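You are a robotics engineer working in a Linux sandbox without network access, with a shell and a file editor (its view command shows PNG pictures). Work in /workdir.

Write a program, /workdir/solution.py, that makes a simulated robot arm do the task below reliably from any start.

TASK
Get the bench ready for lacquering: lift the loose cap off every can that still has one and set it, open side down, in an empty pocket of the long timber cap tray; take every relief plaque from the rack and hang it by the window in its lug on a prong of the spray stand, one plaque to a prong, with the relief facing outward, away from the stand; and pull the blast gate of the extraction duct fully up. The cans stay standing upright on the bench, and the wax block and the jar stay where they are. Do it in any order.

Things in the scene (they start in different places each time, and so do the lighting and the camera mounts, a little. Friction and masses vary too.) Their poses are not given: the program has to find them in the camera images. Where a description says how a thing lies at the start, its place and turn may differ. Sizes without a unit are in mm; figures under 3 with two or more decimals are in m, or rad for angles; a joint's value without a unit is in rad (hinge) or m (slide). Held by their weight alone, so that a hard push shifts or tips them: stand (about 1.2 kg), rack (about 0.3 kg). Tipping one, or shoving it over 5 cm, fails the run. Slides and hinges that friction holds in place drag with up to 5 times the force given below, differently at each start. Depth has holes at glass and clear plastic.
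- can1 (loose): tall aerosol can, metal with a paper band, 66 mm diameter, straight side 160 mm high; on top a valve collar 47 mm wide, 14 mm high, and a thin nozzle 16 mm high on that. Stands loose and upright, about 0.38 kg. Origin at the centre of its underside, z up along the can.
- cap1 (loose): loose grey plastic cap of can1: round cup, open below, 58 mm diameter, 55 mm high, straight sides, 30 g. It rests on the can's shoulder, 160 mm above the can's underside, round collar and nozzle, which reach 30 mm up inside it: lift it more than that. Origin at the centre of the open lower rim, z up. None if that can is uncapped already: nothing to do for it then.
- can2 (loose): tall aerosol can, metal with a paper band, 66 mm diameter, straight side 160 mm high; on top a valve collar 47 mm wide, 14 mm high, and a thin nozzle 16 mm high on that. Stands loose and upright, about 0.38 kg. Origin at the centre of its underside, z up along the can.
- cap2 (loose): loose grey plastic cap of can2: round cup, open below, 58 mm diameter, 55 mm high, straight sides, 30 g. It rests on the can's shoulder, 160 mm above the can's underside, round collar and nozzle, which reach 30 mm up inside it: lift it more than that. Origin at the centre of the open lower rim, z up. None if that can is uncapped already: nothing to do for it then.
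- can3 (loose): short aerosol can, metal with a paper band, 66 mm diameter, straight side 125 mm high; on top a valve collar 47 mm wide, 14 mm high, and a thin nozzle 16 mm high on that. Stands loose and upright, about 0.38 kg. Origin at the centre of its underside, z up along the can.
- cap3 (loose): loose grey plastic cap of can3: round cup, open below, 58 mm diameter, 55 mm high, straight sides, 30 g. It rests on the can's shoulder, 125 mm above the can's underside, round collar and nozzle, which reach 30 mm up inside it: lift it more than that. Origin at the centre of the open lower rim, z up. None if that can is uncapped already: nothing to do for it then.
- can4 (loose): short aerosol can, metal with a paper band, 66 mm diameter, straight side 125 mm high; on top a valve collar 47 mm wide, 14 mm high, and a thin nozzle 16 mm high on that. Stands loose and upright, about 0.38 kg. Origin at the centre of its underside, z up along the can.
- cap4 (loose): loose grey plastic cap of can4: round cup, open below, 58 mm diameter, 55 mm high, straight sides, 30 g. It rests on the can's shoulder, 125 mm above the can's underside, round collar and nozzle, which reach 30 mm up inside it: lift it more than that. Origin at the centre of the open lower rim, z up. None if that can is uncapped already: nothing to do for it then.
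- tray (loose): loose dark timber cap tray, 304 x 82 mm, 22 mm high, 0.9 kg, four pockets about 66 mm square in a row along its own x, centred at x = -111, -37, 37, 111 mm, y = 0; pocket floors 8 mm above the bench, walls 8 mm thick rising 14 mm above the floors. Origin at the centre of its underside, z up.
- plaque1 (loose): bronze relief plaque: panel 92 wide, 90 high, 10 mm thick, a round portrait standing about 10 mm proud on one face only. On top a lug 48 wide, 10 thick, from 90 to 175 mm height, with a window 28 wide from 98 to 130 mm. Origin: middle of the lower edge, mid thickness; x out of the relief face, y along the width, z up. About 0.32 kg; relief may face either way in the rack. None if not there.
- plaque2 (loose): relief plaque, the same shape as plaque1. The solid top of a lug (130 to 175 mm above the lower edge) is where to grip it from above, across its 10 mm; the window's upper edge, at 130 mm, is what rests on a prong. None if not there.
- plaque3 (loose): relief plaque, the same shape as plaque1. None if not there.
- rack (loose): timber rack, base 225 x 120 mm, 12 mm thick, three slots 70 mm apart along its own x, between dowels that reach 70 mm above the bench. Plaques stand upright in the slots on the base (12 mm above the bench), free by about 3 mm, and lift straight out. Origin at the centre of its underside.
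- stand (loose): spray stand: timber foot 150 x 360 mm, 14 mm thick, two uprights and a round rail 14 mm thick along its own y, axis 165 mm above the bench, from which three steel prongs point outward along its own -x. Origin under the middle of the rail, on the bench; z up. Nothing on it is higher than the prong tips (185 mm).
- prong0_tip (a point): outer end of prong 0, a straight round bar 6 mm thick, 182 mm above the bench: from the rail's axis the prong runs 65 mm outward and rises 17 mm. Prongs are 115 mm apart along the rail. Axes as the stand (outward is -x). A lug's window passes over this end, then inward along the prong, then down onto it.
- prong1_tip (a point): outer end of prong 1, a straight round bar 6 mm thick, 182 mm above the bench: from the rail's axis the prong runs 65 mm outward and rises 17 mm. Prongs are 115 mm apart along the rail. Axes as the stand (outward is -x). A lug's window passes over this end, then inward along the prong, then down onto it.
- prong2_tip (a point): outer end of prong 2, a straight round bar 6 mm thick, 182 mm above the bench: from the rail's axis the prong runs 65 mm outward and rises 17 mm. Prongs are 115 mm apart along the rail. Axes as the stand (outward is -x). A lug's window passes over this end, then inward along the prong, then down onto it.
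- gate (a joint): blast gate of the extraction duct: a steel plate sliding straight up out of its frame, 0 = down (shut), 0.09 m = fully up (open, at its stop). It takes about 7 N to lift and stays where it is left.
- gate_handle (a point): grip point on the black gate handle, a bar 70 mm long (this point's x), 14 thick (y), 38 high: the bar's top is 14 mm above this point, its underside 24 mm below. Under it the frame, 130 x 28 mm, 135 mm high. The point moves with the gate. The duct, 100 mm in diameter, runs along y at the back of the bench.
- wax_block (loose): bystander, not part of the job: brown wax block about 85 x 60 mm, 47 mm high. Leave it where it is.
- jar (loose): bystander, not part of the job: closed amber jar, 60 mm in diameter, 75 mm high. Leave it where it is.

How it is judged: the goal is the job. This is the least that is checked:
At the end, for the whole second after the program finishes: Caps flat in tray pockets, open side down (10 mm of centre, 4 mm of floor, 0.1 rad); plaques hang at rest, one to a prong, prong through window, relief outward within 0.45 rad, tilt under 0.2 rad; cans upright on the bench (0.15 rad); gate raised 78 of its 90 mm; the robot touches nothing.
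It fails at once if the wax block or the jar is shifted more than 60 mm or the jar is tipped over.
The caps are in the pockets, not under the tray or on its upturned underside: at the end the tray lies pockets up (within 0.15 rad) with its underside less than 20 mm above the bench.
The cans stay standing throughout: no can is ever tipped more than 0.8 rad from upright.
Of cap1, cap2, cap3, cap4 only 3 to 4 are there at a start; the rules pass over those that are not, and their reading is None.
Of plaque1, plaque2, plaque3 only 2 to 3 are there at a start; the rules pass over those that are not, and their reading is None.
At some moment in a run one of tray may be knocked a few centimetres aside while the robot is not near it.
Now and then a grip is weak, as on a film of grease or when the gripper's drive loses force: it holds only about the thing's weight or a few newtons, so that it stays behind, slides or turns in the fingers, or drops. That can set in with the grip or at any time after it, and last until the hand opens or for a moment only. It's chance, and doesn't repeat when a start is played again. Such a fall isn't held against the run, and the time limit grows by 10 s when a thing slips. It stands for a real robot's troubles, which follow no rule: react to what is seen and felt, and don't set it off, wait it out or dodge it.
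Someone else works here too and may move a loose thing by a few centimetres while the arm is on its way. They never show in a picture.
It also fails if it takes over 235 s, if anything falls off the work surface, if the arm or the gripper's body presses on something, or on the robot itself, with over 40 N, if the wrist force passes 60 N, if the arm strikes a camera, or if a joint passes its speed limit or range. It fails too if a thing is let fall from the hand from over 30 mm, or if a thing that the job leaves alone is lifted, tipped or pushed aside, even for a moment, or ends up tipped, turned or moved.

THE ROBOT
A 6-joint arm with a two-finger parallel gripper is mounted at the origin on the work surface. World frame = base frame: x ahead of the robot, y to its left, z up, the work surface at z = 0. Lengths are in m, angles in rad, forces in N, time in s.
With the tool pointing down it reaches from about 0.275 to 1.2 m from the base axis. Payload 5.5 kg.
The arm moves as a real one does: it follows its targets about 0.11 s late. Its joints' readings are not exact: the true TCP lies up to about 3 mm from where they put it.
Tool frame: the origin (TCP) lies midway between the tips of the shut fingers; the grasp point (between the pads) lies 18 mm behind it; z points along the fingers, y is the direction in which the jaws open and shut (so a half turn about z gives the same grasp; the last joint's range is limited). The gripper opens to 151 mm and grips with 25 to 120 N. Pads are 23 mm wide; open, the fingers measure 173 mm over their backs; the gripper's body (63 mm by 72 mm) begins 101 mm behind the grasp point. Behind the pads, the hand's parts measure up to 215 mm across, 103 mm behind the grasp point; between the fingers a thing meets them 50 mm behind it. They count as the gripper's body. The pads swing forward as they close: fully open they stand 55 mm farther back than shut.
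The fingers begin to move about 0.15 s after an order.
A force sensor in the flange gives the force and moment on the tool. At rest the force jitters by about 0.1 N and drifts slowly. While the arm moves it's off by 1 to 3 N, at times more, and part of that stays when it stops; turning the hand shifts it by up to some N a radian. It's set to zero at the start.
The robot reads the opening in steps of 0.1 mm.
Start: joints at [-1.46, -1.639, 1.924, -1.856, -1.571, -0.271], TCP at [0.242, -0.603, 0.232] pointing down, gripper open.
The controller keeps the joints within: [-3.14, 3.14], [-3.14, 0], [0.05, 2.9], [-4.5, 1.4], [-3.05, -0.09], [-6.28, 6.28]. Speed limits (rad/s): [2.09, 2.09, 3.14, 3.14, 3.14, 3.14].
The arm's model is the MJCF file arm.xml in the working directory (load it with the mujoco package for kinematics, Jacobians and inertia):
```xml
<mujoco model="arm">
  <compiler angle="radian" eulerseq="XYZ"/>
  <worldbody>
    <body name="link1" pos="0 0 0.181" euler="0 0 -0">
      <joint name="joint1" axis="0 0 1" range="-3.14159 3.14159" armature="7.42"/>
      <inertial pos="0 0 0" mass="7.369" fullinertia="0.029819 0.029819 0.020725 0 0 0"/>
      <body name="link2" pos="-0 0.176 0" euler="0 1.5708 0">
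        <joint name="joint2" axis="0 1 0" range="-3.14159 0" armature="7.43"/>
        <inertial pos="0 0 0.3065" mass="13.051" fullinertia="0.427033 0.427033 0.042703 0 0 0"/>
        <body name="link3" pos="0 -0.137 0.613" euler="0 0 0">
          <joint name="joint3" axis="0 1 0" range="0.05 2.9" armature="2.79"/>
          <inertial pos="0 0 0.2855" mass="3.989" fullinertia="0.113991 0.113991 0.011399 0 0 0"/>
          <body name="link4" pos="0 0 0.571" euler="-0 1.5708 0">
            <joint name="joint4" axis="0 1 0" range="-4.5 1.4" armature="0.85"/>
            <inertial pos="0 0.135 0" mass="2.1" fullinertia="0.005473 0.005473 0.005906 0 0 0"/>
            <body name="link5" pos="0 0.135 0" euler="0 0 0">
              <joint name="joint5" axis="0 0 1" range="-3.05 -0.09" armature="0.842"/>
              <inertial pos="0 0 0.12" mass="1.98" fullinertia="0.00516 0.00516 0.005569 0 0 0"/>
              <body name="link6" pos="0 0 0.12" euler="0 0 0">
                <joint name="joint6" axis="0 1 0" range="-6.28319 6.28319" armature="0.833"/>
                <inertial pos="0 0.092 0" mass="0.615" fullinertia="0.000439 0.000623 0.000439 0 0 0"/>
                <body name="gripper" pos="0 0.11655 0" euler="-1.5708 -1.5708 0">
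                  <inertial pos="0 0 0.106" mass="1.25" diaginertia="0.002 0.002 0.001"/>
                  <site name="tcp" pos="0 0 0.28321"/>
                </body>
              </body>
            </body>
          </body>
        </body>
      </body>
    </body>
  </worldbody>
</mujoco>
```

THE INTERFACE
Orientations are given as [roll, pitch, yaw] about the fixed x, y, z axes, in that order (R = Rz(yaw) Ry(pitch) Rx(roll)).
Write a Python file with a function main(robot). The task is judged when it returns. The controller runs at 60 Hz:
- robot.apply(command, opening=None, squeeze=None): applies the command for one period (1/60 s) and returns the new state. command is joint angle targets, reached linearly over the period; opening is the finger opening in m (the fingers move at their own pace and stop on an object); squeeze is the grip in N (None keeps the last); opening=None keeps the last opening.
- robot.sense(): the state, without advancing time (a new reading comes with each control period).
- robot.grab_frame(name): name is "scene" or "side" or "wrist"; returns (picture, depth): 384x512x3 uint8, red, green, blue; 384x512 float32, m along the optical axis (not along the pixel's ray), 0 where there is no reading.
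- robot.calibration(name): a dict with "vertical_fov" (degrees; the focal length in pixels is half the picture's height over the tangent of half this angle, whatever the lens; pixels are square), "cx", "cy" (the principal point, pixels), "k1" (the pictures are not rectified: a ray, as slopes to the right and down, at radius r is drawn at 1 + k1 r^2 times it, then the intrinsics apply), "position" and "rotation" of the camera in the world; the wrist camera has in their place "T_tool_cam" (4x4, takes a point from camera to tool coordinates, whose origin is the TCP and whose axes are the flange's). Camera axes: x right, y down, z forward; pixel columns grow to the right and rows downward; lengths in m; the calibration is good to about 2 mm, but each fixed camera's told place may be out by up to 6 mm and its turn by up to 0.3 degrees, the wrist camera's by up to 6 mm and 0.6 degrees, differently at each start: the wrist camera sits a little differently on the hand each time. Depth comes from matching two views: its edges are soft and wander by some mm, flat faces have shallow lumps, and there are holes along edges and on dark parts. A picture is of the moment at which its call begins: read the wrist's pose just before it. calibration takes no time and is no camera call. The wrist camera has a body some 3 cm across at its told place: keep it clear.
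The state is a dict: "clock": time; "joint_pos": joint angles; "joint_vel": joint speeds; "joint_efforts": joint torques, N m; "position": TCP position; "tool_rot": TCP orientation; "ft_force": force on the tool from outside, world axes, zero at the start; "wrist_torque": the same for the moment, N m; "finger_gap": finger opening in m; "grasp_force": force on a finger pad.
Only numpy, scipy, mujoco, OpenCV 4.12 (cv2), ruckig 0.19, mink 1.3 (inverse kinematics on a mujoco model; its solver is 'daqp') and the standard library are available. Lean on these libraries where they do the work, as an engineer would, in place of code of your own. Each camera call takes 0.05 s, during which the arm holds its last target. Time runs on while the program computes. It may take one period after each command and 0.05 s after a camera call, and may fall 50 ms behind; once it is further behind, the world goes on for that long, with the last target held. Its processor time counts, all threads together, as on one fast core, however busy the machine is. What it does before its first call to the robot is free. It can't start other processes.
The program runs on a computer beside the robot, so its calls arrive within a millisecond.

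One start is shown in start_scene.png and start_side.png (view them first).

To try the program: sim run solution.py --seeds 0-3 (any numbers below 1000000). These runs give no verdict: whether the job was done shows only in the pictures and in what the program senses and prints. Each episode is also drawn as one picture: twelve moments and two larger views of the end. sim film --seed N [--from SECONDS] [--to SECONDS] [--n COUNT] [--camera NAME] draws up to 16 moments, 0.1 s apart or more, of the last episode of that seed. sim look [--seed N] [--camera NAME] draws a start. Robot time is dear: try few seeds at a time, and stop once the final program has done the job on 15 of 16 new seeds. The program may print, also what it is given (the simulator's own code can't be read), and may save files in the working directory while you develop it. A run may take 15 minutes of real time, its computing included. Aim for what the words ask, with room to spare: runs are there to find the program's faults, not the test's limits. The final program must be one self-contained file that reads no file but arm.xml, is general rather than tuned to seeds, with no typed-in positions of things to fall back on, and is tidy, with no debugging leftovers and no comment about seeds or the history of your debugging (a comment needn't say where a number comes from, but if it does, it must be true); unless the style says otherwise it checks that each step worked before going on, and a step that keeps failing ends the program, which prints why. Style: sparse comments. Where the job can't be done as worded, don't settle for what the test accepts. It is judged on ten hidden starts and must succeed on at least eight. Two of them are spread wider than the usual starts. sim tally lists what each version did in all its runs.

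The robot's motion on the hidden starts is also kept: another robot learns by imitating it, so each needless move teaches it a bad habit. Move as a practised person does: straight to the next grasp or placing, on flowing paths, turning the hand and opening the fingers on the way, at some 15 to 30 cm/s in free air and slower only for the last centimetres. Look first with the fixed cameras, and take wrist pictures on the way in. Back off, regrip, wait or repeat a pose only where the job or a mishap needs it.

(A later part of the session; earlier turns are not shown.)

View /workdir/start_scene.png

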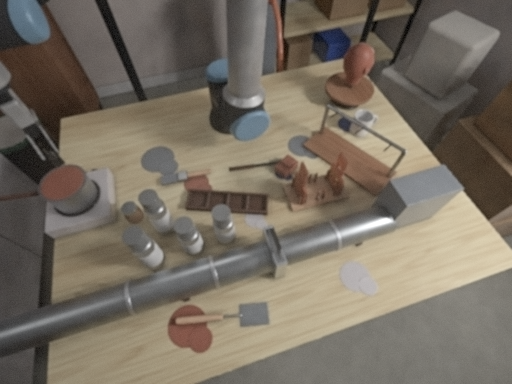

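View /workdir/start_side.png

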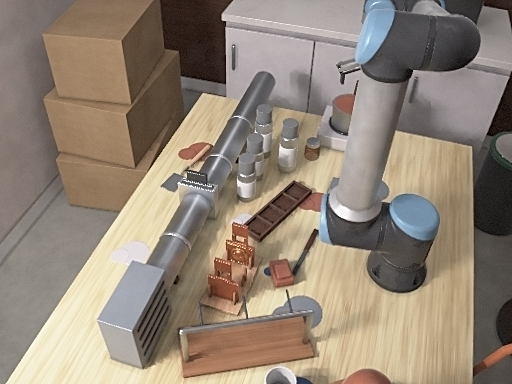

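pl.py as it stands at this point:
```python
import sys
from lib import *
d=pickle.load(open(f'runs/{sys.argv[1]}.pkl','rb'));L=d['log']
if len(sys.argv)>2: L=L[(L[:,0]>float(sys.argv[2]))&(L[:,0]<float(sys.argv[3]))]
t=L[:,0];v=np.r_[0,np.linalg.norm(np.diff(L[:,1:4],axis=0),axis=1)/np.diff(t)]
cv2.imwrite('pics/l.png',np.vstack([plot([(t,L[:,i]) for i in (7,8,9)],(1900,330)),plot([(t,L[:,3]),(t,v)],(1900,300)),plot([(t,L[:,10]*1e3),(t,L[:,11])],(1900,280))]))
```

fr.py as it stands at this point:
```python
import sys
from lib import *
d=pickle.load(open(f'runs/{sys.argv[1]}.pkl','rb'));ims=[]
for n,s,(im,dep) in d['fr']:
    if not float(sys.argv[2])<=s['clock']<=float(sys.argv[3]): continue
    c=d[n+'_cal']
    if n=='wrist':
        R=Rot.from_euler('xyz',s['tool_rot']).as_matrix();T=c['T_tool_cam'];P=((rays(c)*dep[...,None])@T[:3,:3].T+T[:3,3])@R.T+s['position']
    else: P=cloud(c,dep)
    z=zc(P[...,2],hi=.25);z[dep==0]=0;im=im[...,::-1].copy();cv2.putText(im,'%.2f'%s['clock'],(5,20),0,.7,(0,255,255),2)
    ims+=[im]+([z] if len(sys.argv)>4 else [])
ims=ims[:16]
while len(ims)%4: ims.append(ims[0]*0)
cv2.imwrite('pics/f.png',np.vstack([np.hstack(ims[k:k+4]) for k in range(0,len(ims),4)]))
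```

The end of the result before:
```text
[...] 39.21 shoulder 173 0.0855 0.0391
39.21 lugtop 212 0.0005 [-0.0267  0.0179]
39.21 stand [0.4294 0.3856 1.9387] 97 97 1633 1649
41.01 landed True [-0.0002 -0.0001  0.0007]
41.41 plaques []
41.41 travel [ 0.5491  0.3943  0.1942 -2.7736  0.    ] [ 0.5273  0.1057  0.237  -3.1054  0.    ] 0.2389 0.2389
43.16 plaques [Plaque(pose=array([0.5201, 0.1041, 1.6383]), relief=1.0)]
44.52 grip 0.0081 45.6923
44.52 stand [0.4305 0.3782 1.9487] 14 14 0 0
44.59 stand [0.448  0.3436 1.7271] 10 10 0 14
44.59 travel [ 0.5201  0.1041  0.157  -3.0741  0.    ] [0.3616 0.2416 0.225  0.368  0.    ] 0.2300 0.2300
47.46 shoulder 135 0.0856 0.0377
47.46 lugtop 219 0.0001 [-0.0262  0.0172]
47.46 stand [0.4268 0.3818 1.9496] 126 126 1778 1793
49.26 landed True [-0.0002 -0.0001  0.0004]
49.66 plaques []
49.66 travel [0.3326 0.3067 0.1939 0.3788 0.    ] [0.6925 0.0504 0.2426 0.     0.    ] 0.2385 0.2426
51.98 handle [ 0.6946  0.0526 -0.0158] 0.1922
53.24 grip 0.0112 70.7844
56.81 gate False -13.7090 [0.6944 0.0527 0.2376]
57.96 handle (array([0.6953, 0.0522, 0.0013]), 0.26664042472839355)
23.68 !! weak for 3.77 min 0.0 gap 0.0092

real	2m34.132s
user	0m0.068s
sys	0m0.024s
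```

```bash
cd /workdir; python pl.py 0 22 59; cut -c1-300 runs/1.txt | tail -12; ls runs; grep -v travel runs/3.txt | cut -c1-200; sim film --seed 2 --from 11.5 --to 13.2 --n 8 --camera side
```

View /workdir/pics/l.png

View /workdir/pics/film_22_2.png

View /workdir/pics/film_22_0.png

```text
17.09 travel [ 0.5668 -0.1226  0.1433 -1.346   0.    ] [ 0.4547 -0.0752  0.112  -1.4104  0.    ] 0.1883 0.1883
18.49 caphold -0.0046 0.0003 -0.0010
18.51 tray [ 0.4434 -0.1866  1.4732] 0.9618
20.12 placed 0.0626 (array([ 0.4543, -0.0764]), 0.02843564939489562) [ 0.4542 -0.0761]
20.12 travel [ 0.4543 -0.0771  0.0291 -1.4104  0.    ] [ 0.5578  0.1071  0.237  -0.1022  0.    ] 0.1859 0.2370
21.76 plaques [Plaque(pose=array([0.546 , 0.0055, 1.4276]), relief=-0.6609483160419675)]
21.76 travel [ 0.5578  0.1071  0.237  -0.1022  0.    ] [ 0.5684  0.2105  0.237  -0.1022  0.    ] 0.2370 0.2370
22.52 plaques [Plaque(pose=array([0.5636, 0.1447, 1.4328]), relief=0.0)]
22.52 travel [ 0.5684  0.2105  0.237  -0.1022  0.    ] [ 0.5588  0.1101  0.237  -0.138   0.    ] 0.2370 0.2370
23.27 plaques [Plaque(pose=array([0.5441, 0.0063, 1.4443]), relief=-1.0), Plaque(pose=array([0.5636, 0.142 , 1.4569]), relief=0.0)]
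23.27 travel [ 0.5588  0.1101  0.237  -0.138   0.    ] [ 0.5715  0.2106  0.237  -0.1139  0.    ] 0.2370 0.2370
24.02 plaques [Plaque(pose=array([0.5444, 0.0053, 1.4777]), relief=-1.0), Plaque(pose=array([0.5645, 0.1444, 1.4275]), relief=0.0)]
0.pkl
0.txt
1.pkl
1.txt
3.pkl
3.txt
2.22 survey [Can(xy=array([ 0.5301, -0.376 ]), top=0.1789022982120514, capped=True), Can(xy=array([ 0.4725, -0.4976]), top=0.21355286240577698, capped=True), Can(xy=array([ 0.5811, -0.2825]), top=0.21
2.22 graspyaw -0.9926 0.0160
3.52 can Can(xy=array([ 0.4725, -0.4976]), top=0.21355286240577698, capped=True) Can(xy=array([ 0.4625, -0.5017]), top=0.2146359086036682, capped=True)
4.70 grip 0.0569 31.7231
4.70 can Can(xy=array([ 0.5301, -0.376 ]), top=0.1789022982120514, capped=True) None
4.76 tray [ 0.4361 -0.1547  1.6845] 0.0000
4.76 pocket 0 5.3267 0.0160
6.59 caphold 0.0030 0.0003 -0.0002
6.68 tray [ 0.4257 -0.1338  1.6459] 0.9093
6.68 pocket 0 5.3111 0.0160
7.03 caphold -0.0008 0.0000 -0.0000
7.05 tray [ 0.4257 -0.1338  1.6459] 0.9054
8.67 placed 0.0627 (array([ 0.4343, -0.2442]), 0.028770727313096697) [ 0.434  -0.2445]
8.67 graspyaw -1.1684 0.0160
9.72 can Can(xy=array([ 0.5301, -0.376 ]), top=0.1789022982120514, capped=True) Can(xy=array([ 0.5236, -0.3797]), top=0.17959727346897125, capped=True)
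10.92 grip 0.0573 31.9898
10.92 can Can(xy=array([ 0.4625, -0.5017]), top=0.17363590860366823, capped=False) Can(xy=array([ 0.4609, -0.5005]), top=0.17357870936393738, capped=False)
10.92 can Can(xy=array([ 0.5811, -0.2825]), top=0.21541693806648254, capped=True) None
10.92 tray [ 0.4279 -0.1327  1.6371] 0.7835
10.92 pocket 2 5.0405 0.0160
12.98 caphold 0.0026 -0.0000 -0.0004
13.00 tray [ 0.4241 -0.1341  1.6449] 0.9631
14.68 placed 0.0626 (array([ 0.4212, -0.097 ]), 0.028652971231690617) [ 0.4214 -0.0972]
14.68 graspyaw -1.2427 0.0160
16.38 can Can(xy=array([ 0.5811, -0.2825]), top=0.21541693806648254, capped=True) Can(xy=array([ 0.5724, -0.2848]), top=0.2144511193037033, capped=True)
17.57 grip 0.0571 31.8831
17.57 can Can(xy=array([ 0.5236, -0.3797]), top=0.13859727346897127, capped=False) Can(xy=array([ 0.5216, -0.3785]), top=0.1384064108133316, capped=False)
17.57 can Can(xy=array([ 0.5465, -0.1209]), top=0.17986099421977997, capped=True) None
17.57 tray [ 0.4247 -0.1314  1.6537] 0.8611
17.57 pocket 3 5.0571 0.0160
19.68 caphold 0.0017 0.0002 -0.0005
19.69 tray [ 0.4231 -0.1341  1.643 ] 0.9618
21.31 placed 0.0624 (array([ 0.4153, -0.0233]), 0.028694832231667994) [ 0.4151 -0.0234]
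21.31 graspyaw -1.6188 0.0160
22.59 can Can(xy=array([ 0.5465, -0.1209]), top=0.17986099421977997, capped=True) Can(xy=array([ 0.5387, -0.1206]), top=0.17946270108222961, capped=True)
23.79 grip 0.0575 31.8359
23.79 can Can(xy=array([ 0.5724, -0.2848]), top=0.17345111930370333, capped=False) None
23.79 tray [ 0.4244 -0.1326  1.644 ] 0.9102
23.79 pocket 1 4.5238 0.0120
25.19 caphold 0.0031 0.0000 -0.0005
25.21 tray [ 0.4253 -0.1346  1.644 ] 0.9582
26.82 placed 0.0627 (array([ 0.429 , -0.1713]), 0.02881898376590757) [ 0.428  -0.1715]
28.68 plaques [Plaque(pose=array([0.5406, 0.0638, 1.4686]), relief=0.0), Plaque(pose=array([0.5476, 0.1315, 1.4713]), relief=-1.0)]
30.29 grip 0.0081 46.1154
30.29 stand [0.4324 0.3098 2.1328] 0 0 0 0
30.36 stand [0.4938 0.2693 1.7728] 0 0 0 0
31.61 shoulder 233 0.0858 0.0444
31.61 lugtop 220 0.0009 [-0.0204  0.0224]
31.61 stand [0.4377 0.3044 2.1057] 163 163 3255 3327
33.08 landed True [-0.0003 -0.      0.0037]
33.48 plaques []
34.86 plaques [Plaque(pose=array([0.5353, 0.0664, 1.4828]), relief=1.0)]
36.36 grip 0.0081 45.5408
36.36 stand [0.4394 0.3024 2.1021] 56 57 988 1004
39.41 shoulder 128 0.0861 0.0368
39.41 lugtop 228 0.0008 [-0.028  0.016]
39.41 stand [0.4376 0.3009 2.1102] 92 92 1657 1665
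41.26 landed True [-0.0002 -0.     -0.    ]
41.64 plaques []
43.89 handle [ 0.6971 -0.0292 -0.0118] 0.1928
45.16 grip 0.0112 70.9004
48.61 gate False -14.3457 [ 0.6969 -0.0294  0.2369]
49.76 handle (array([ 0.698 , -0.0292, -0.0303]), 0.26565784215927124)
picture: /workdir/pics/part_0_2.png
```

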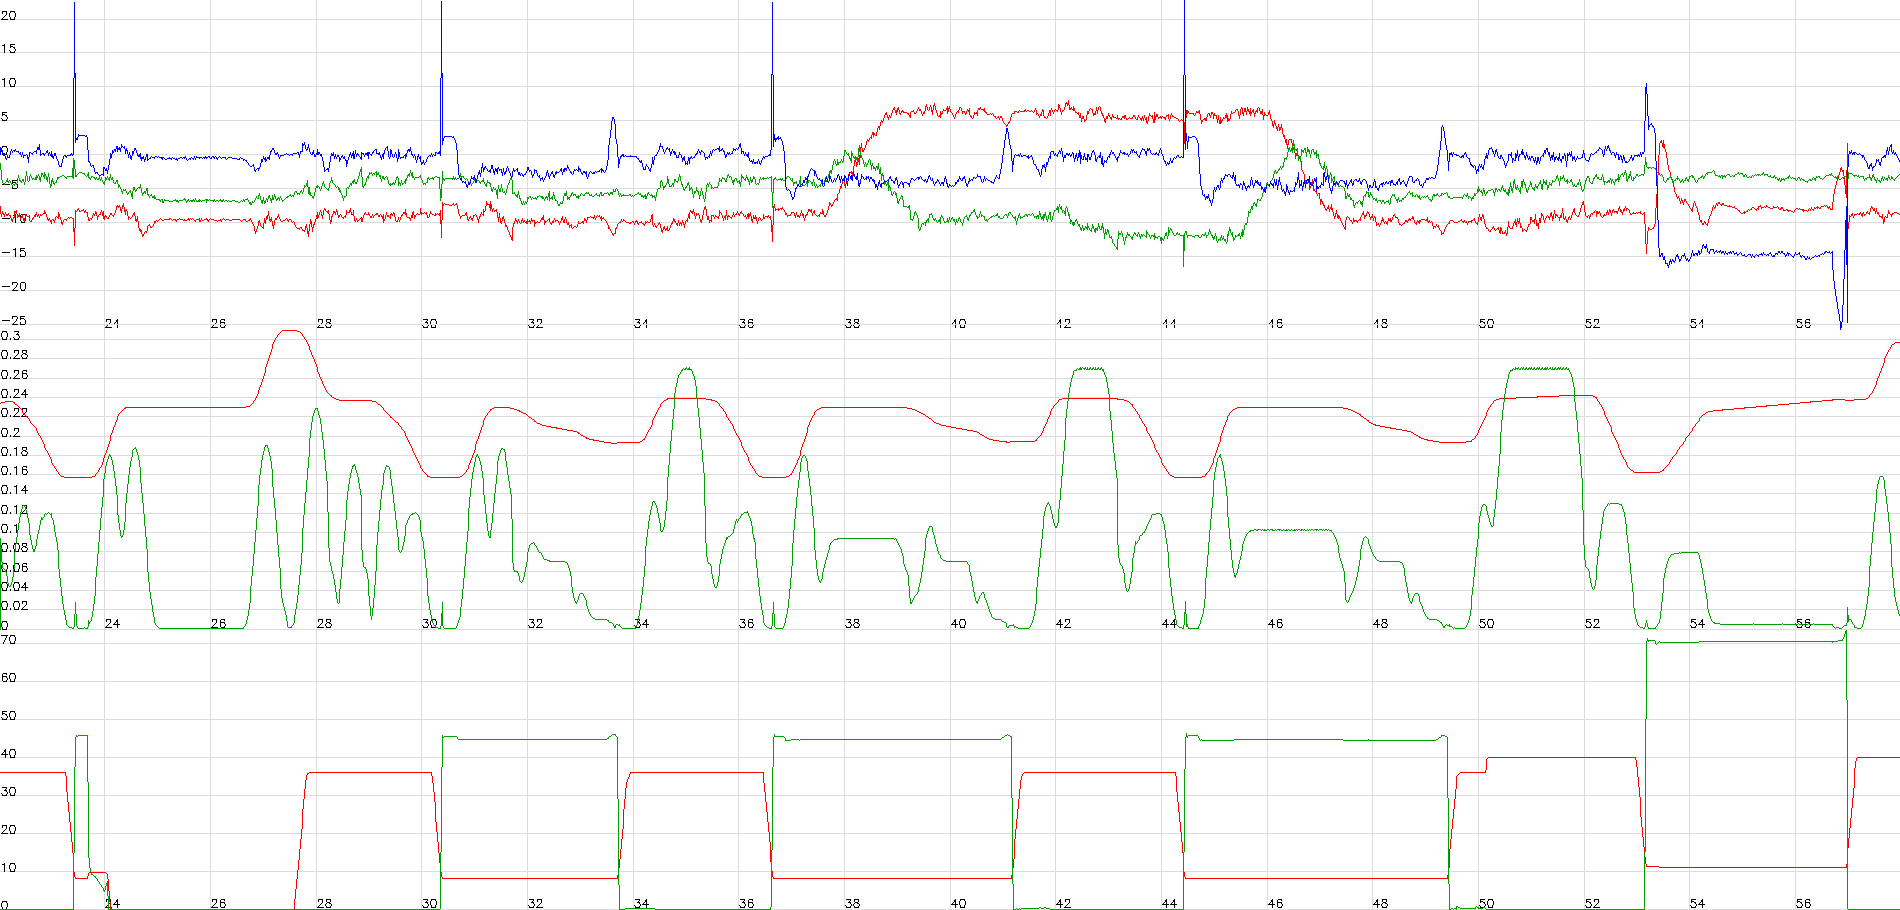

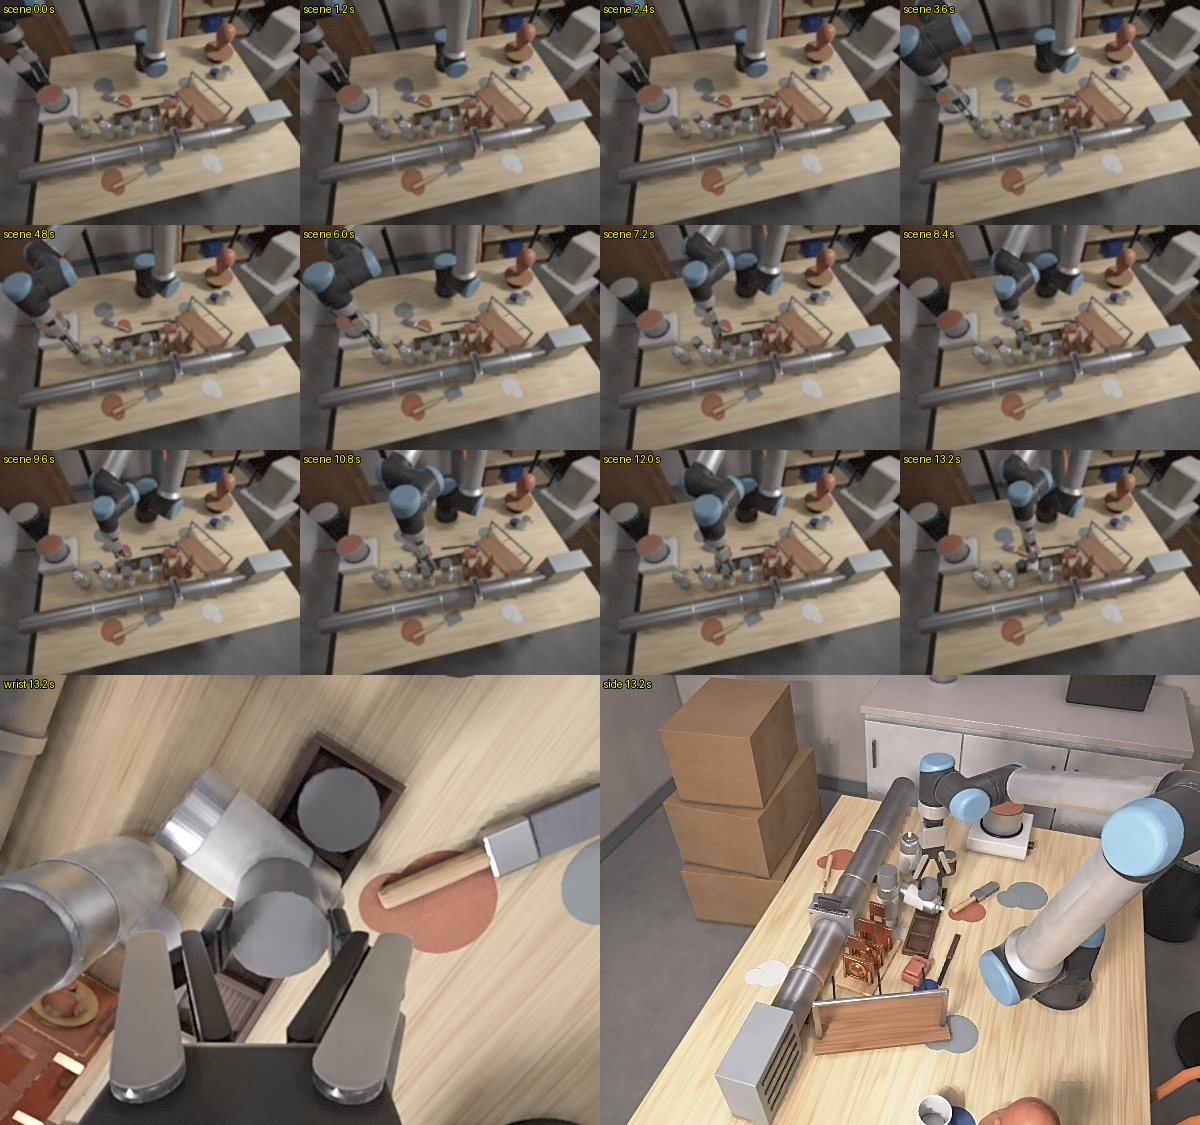

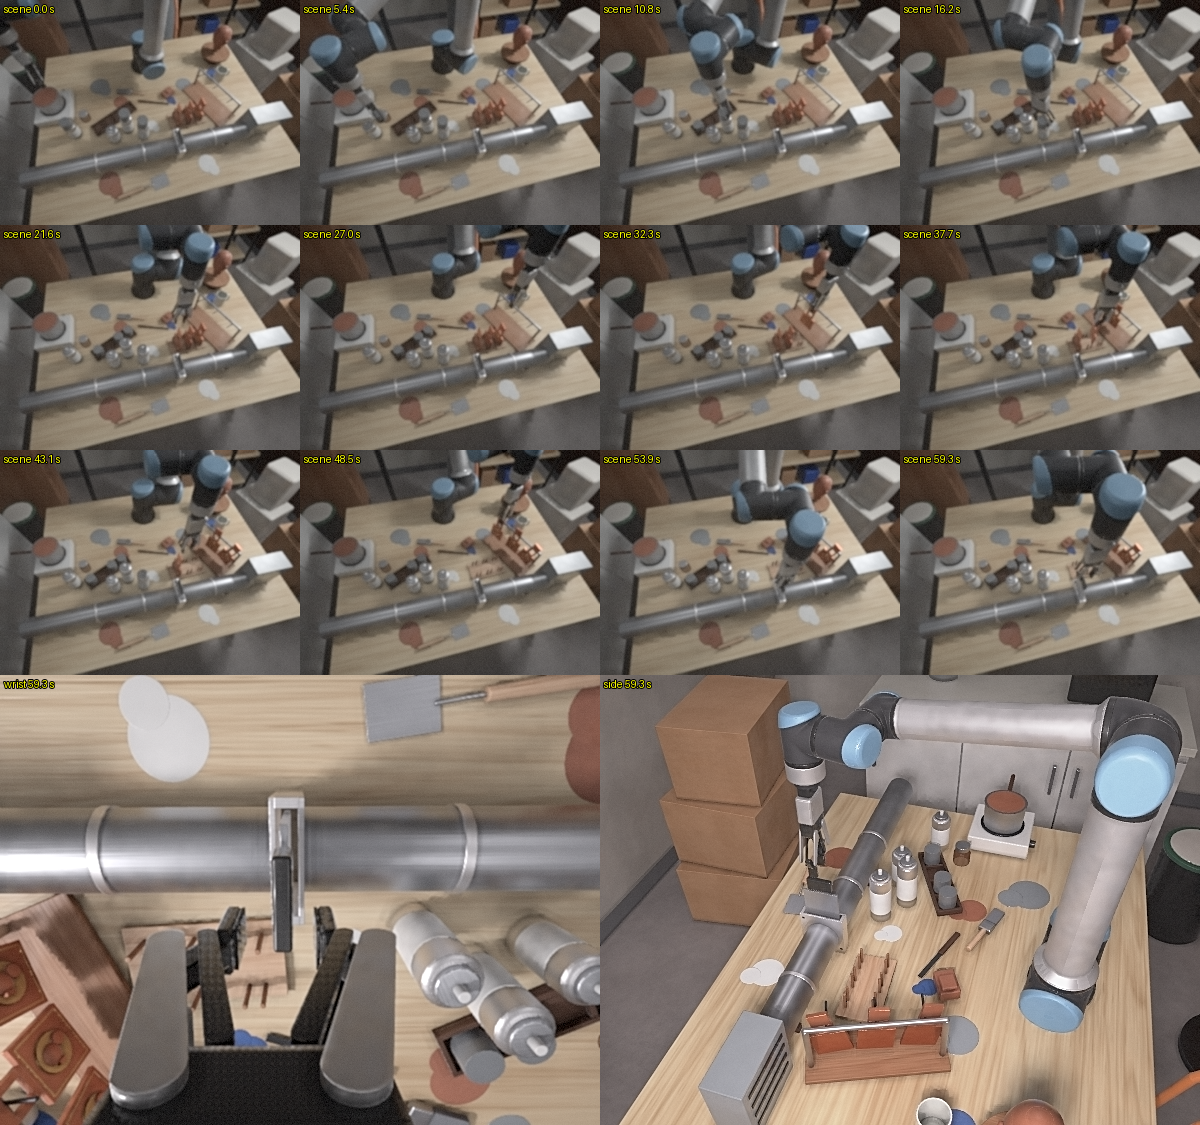

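```bash
cd /workdir; sim film --seed 2 --from 11.7 --to 13.2 --n 16 --camera wrist; python fr.py 1 21 25 z
```

View /workdir/pics/part_0_2.png

View /workdir/pics/f.png

```text
picture: /workdir/pics/part_1_2.png
```

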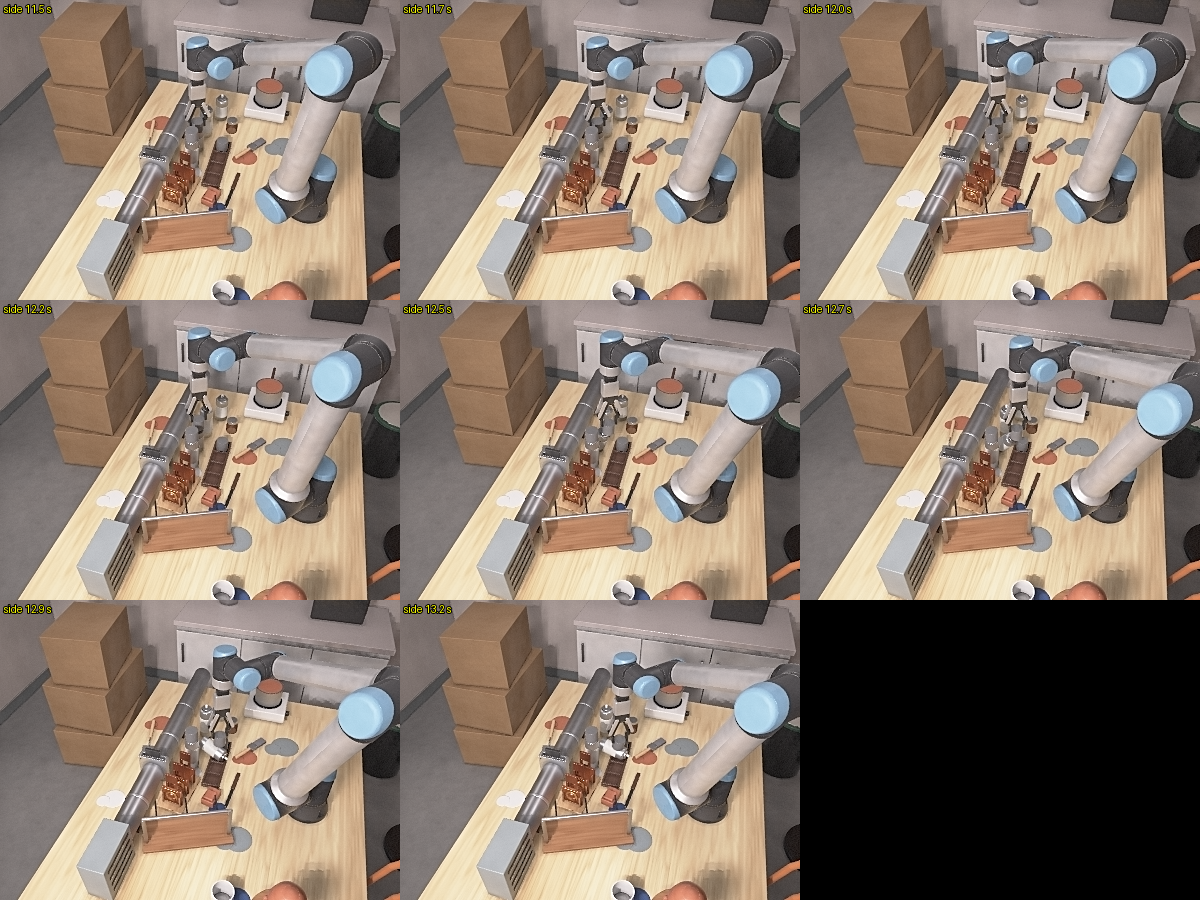

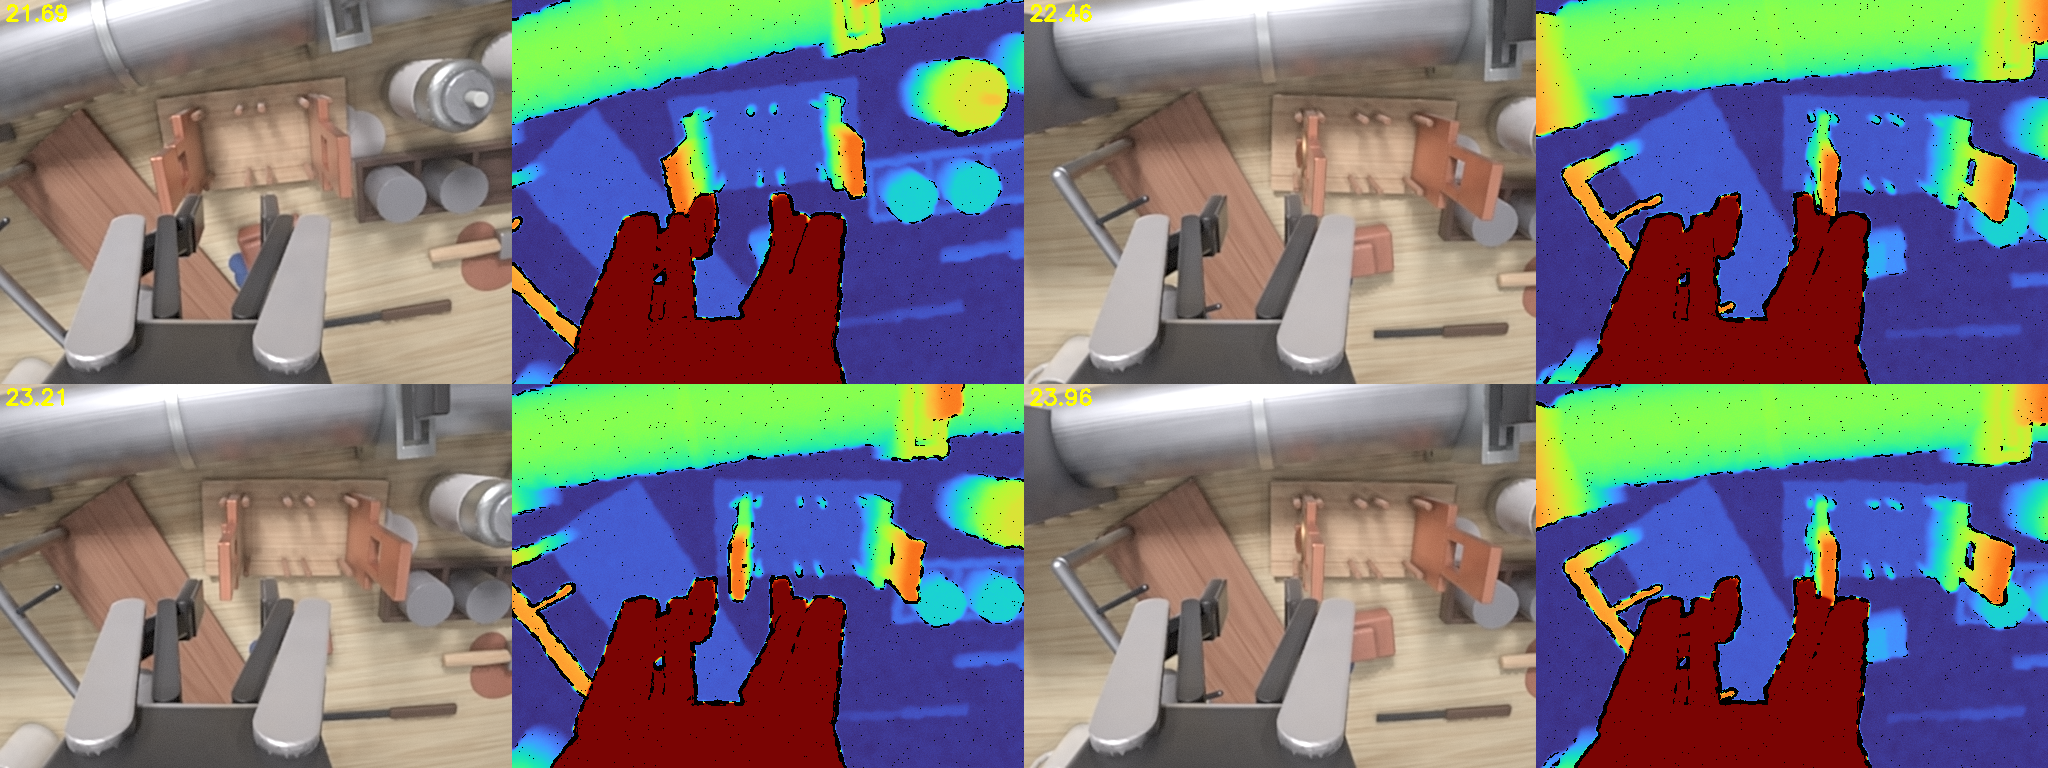

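View /workdir/pics/part_1_2.png

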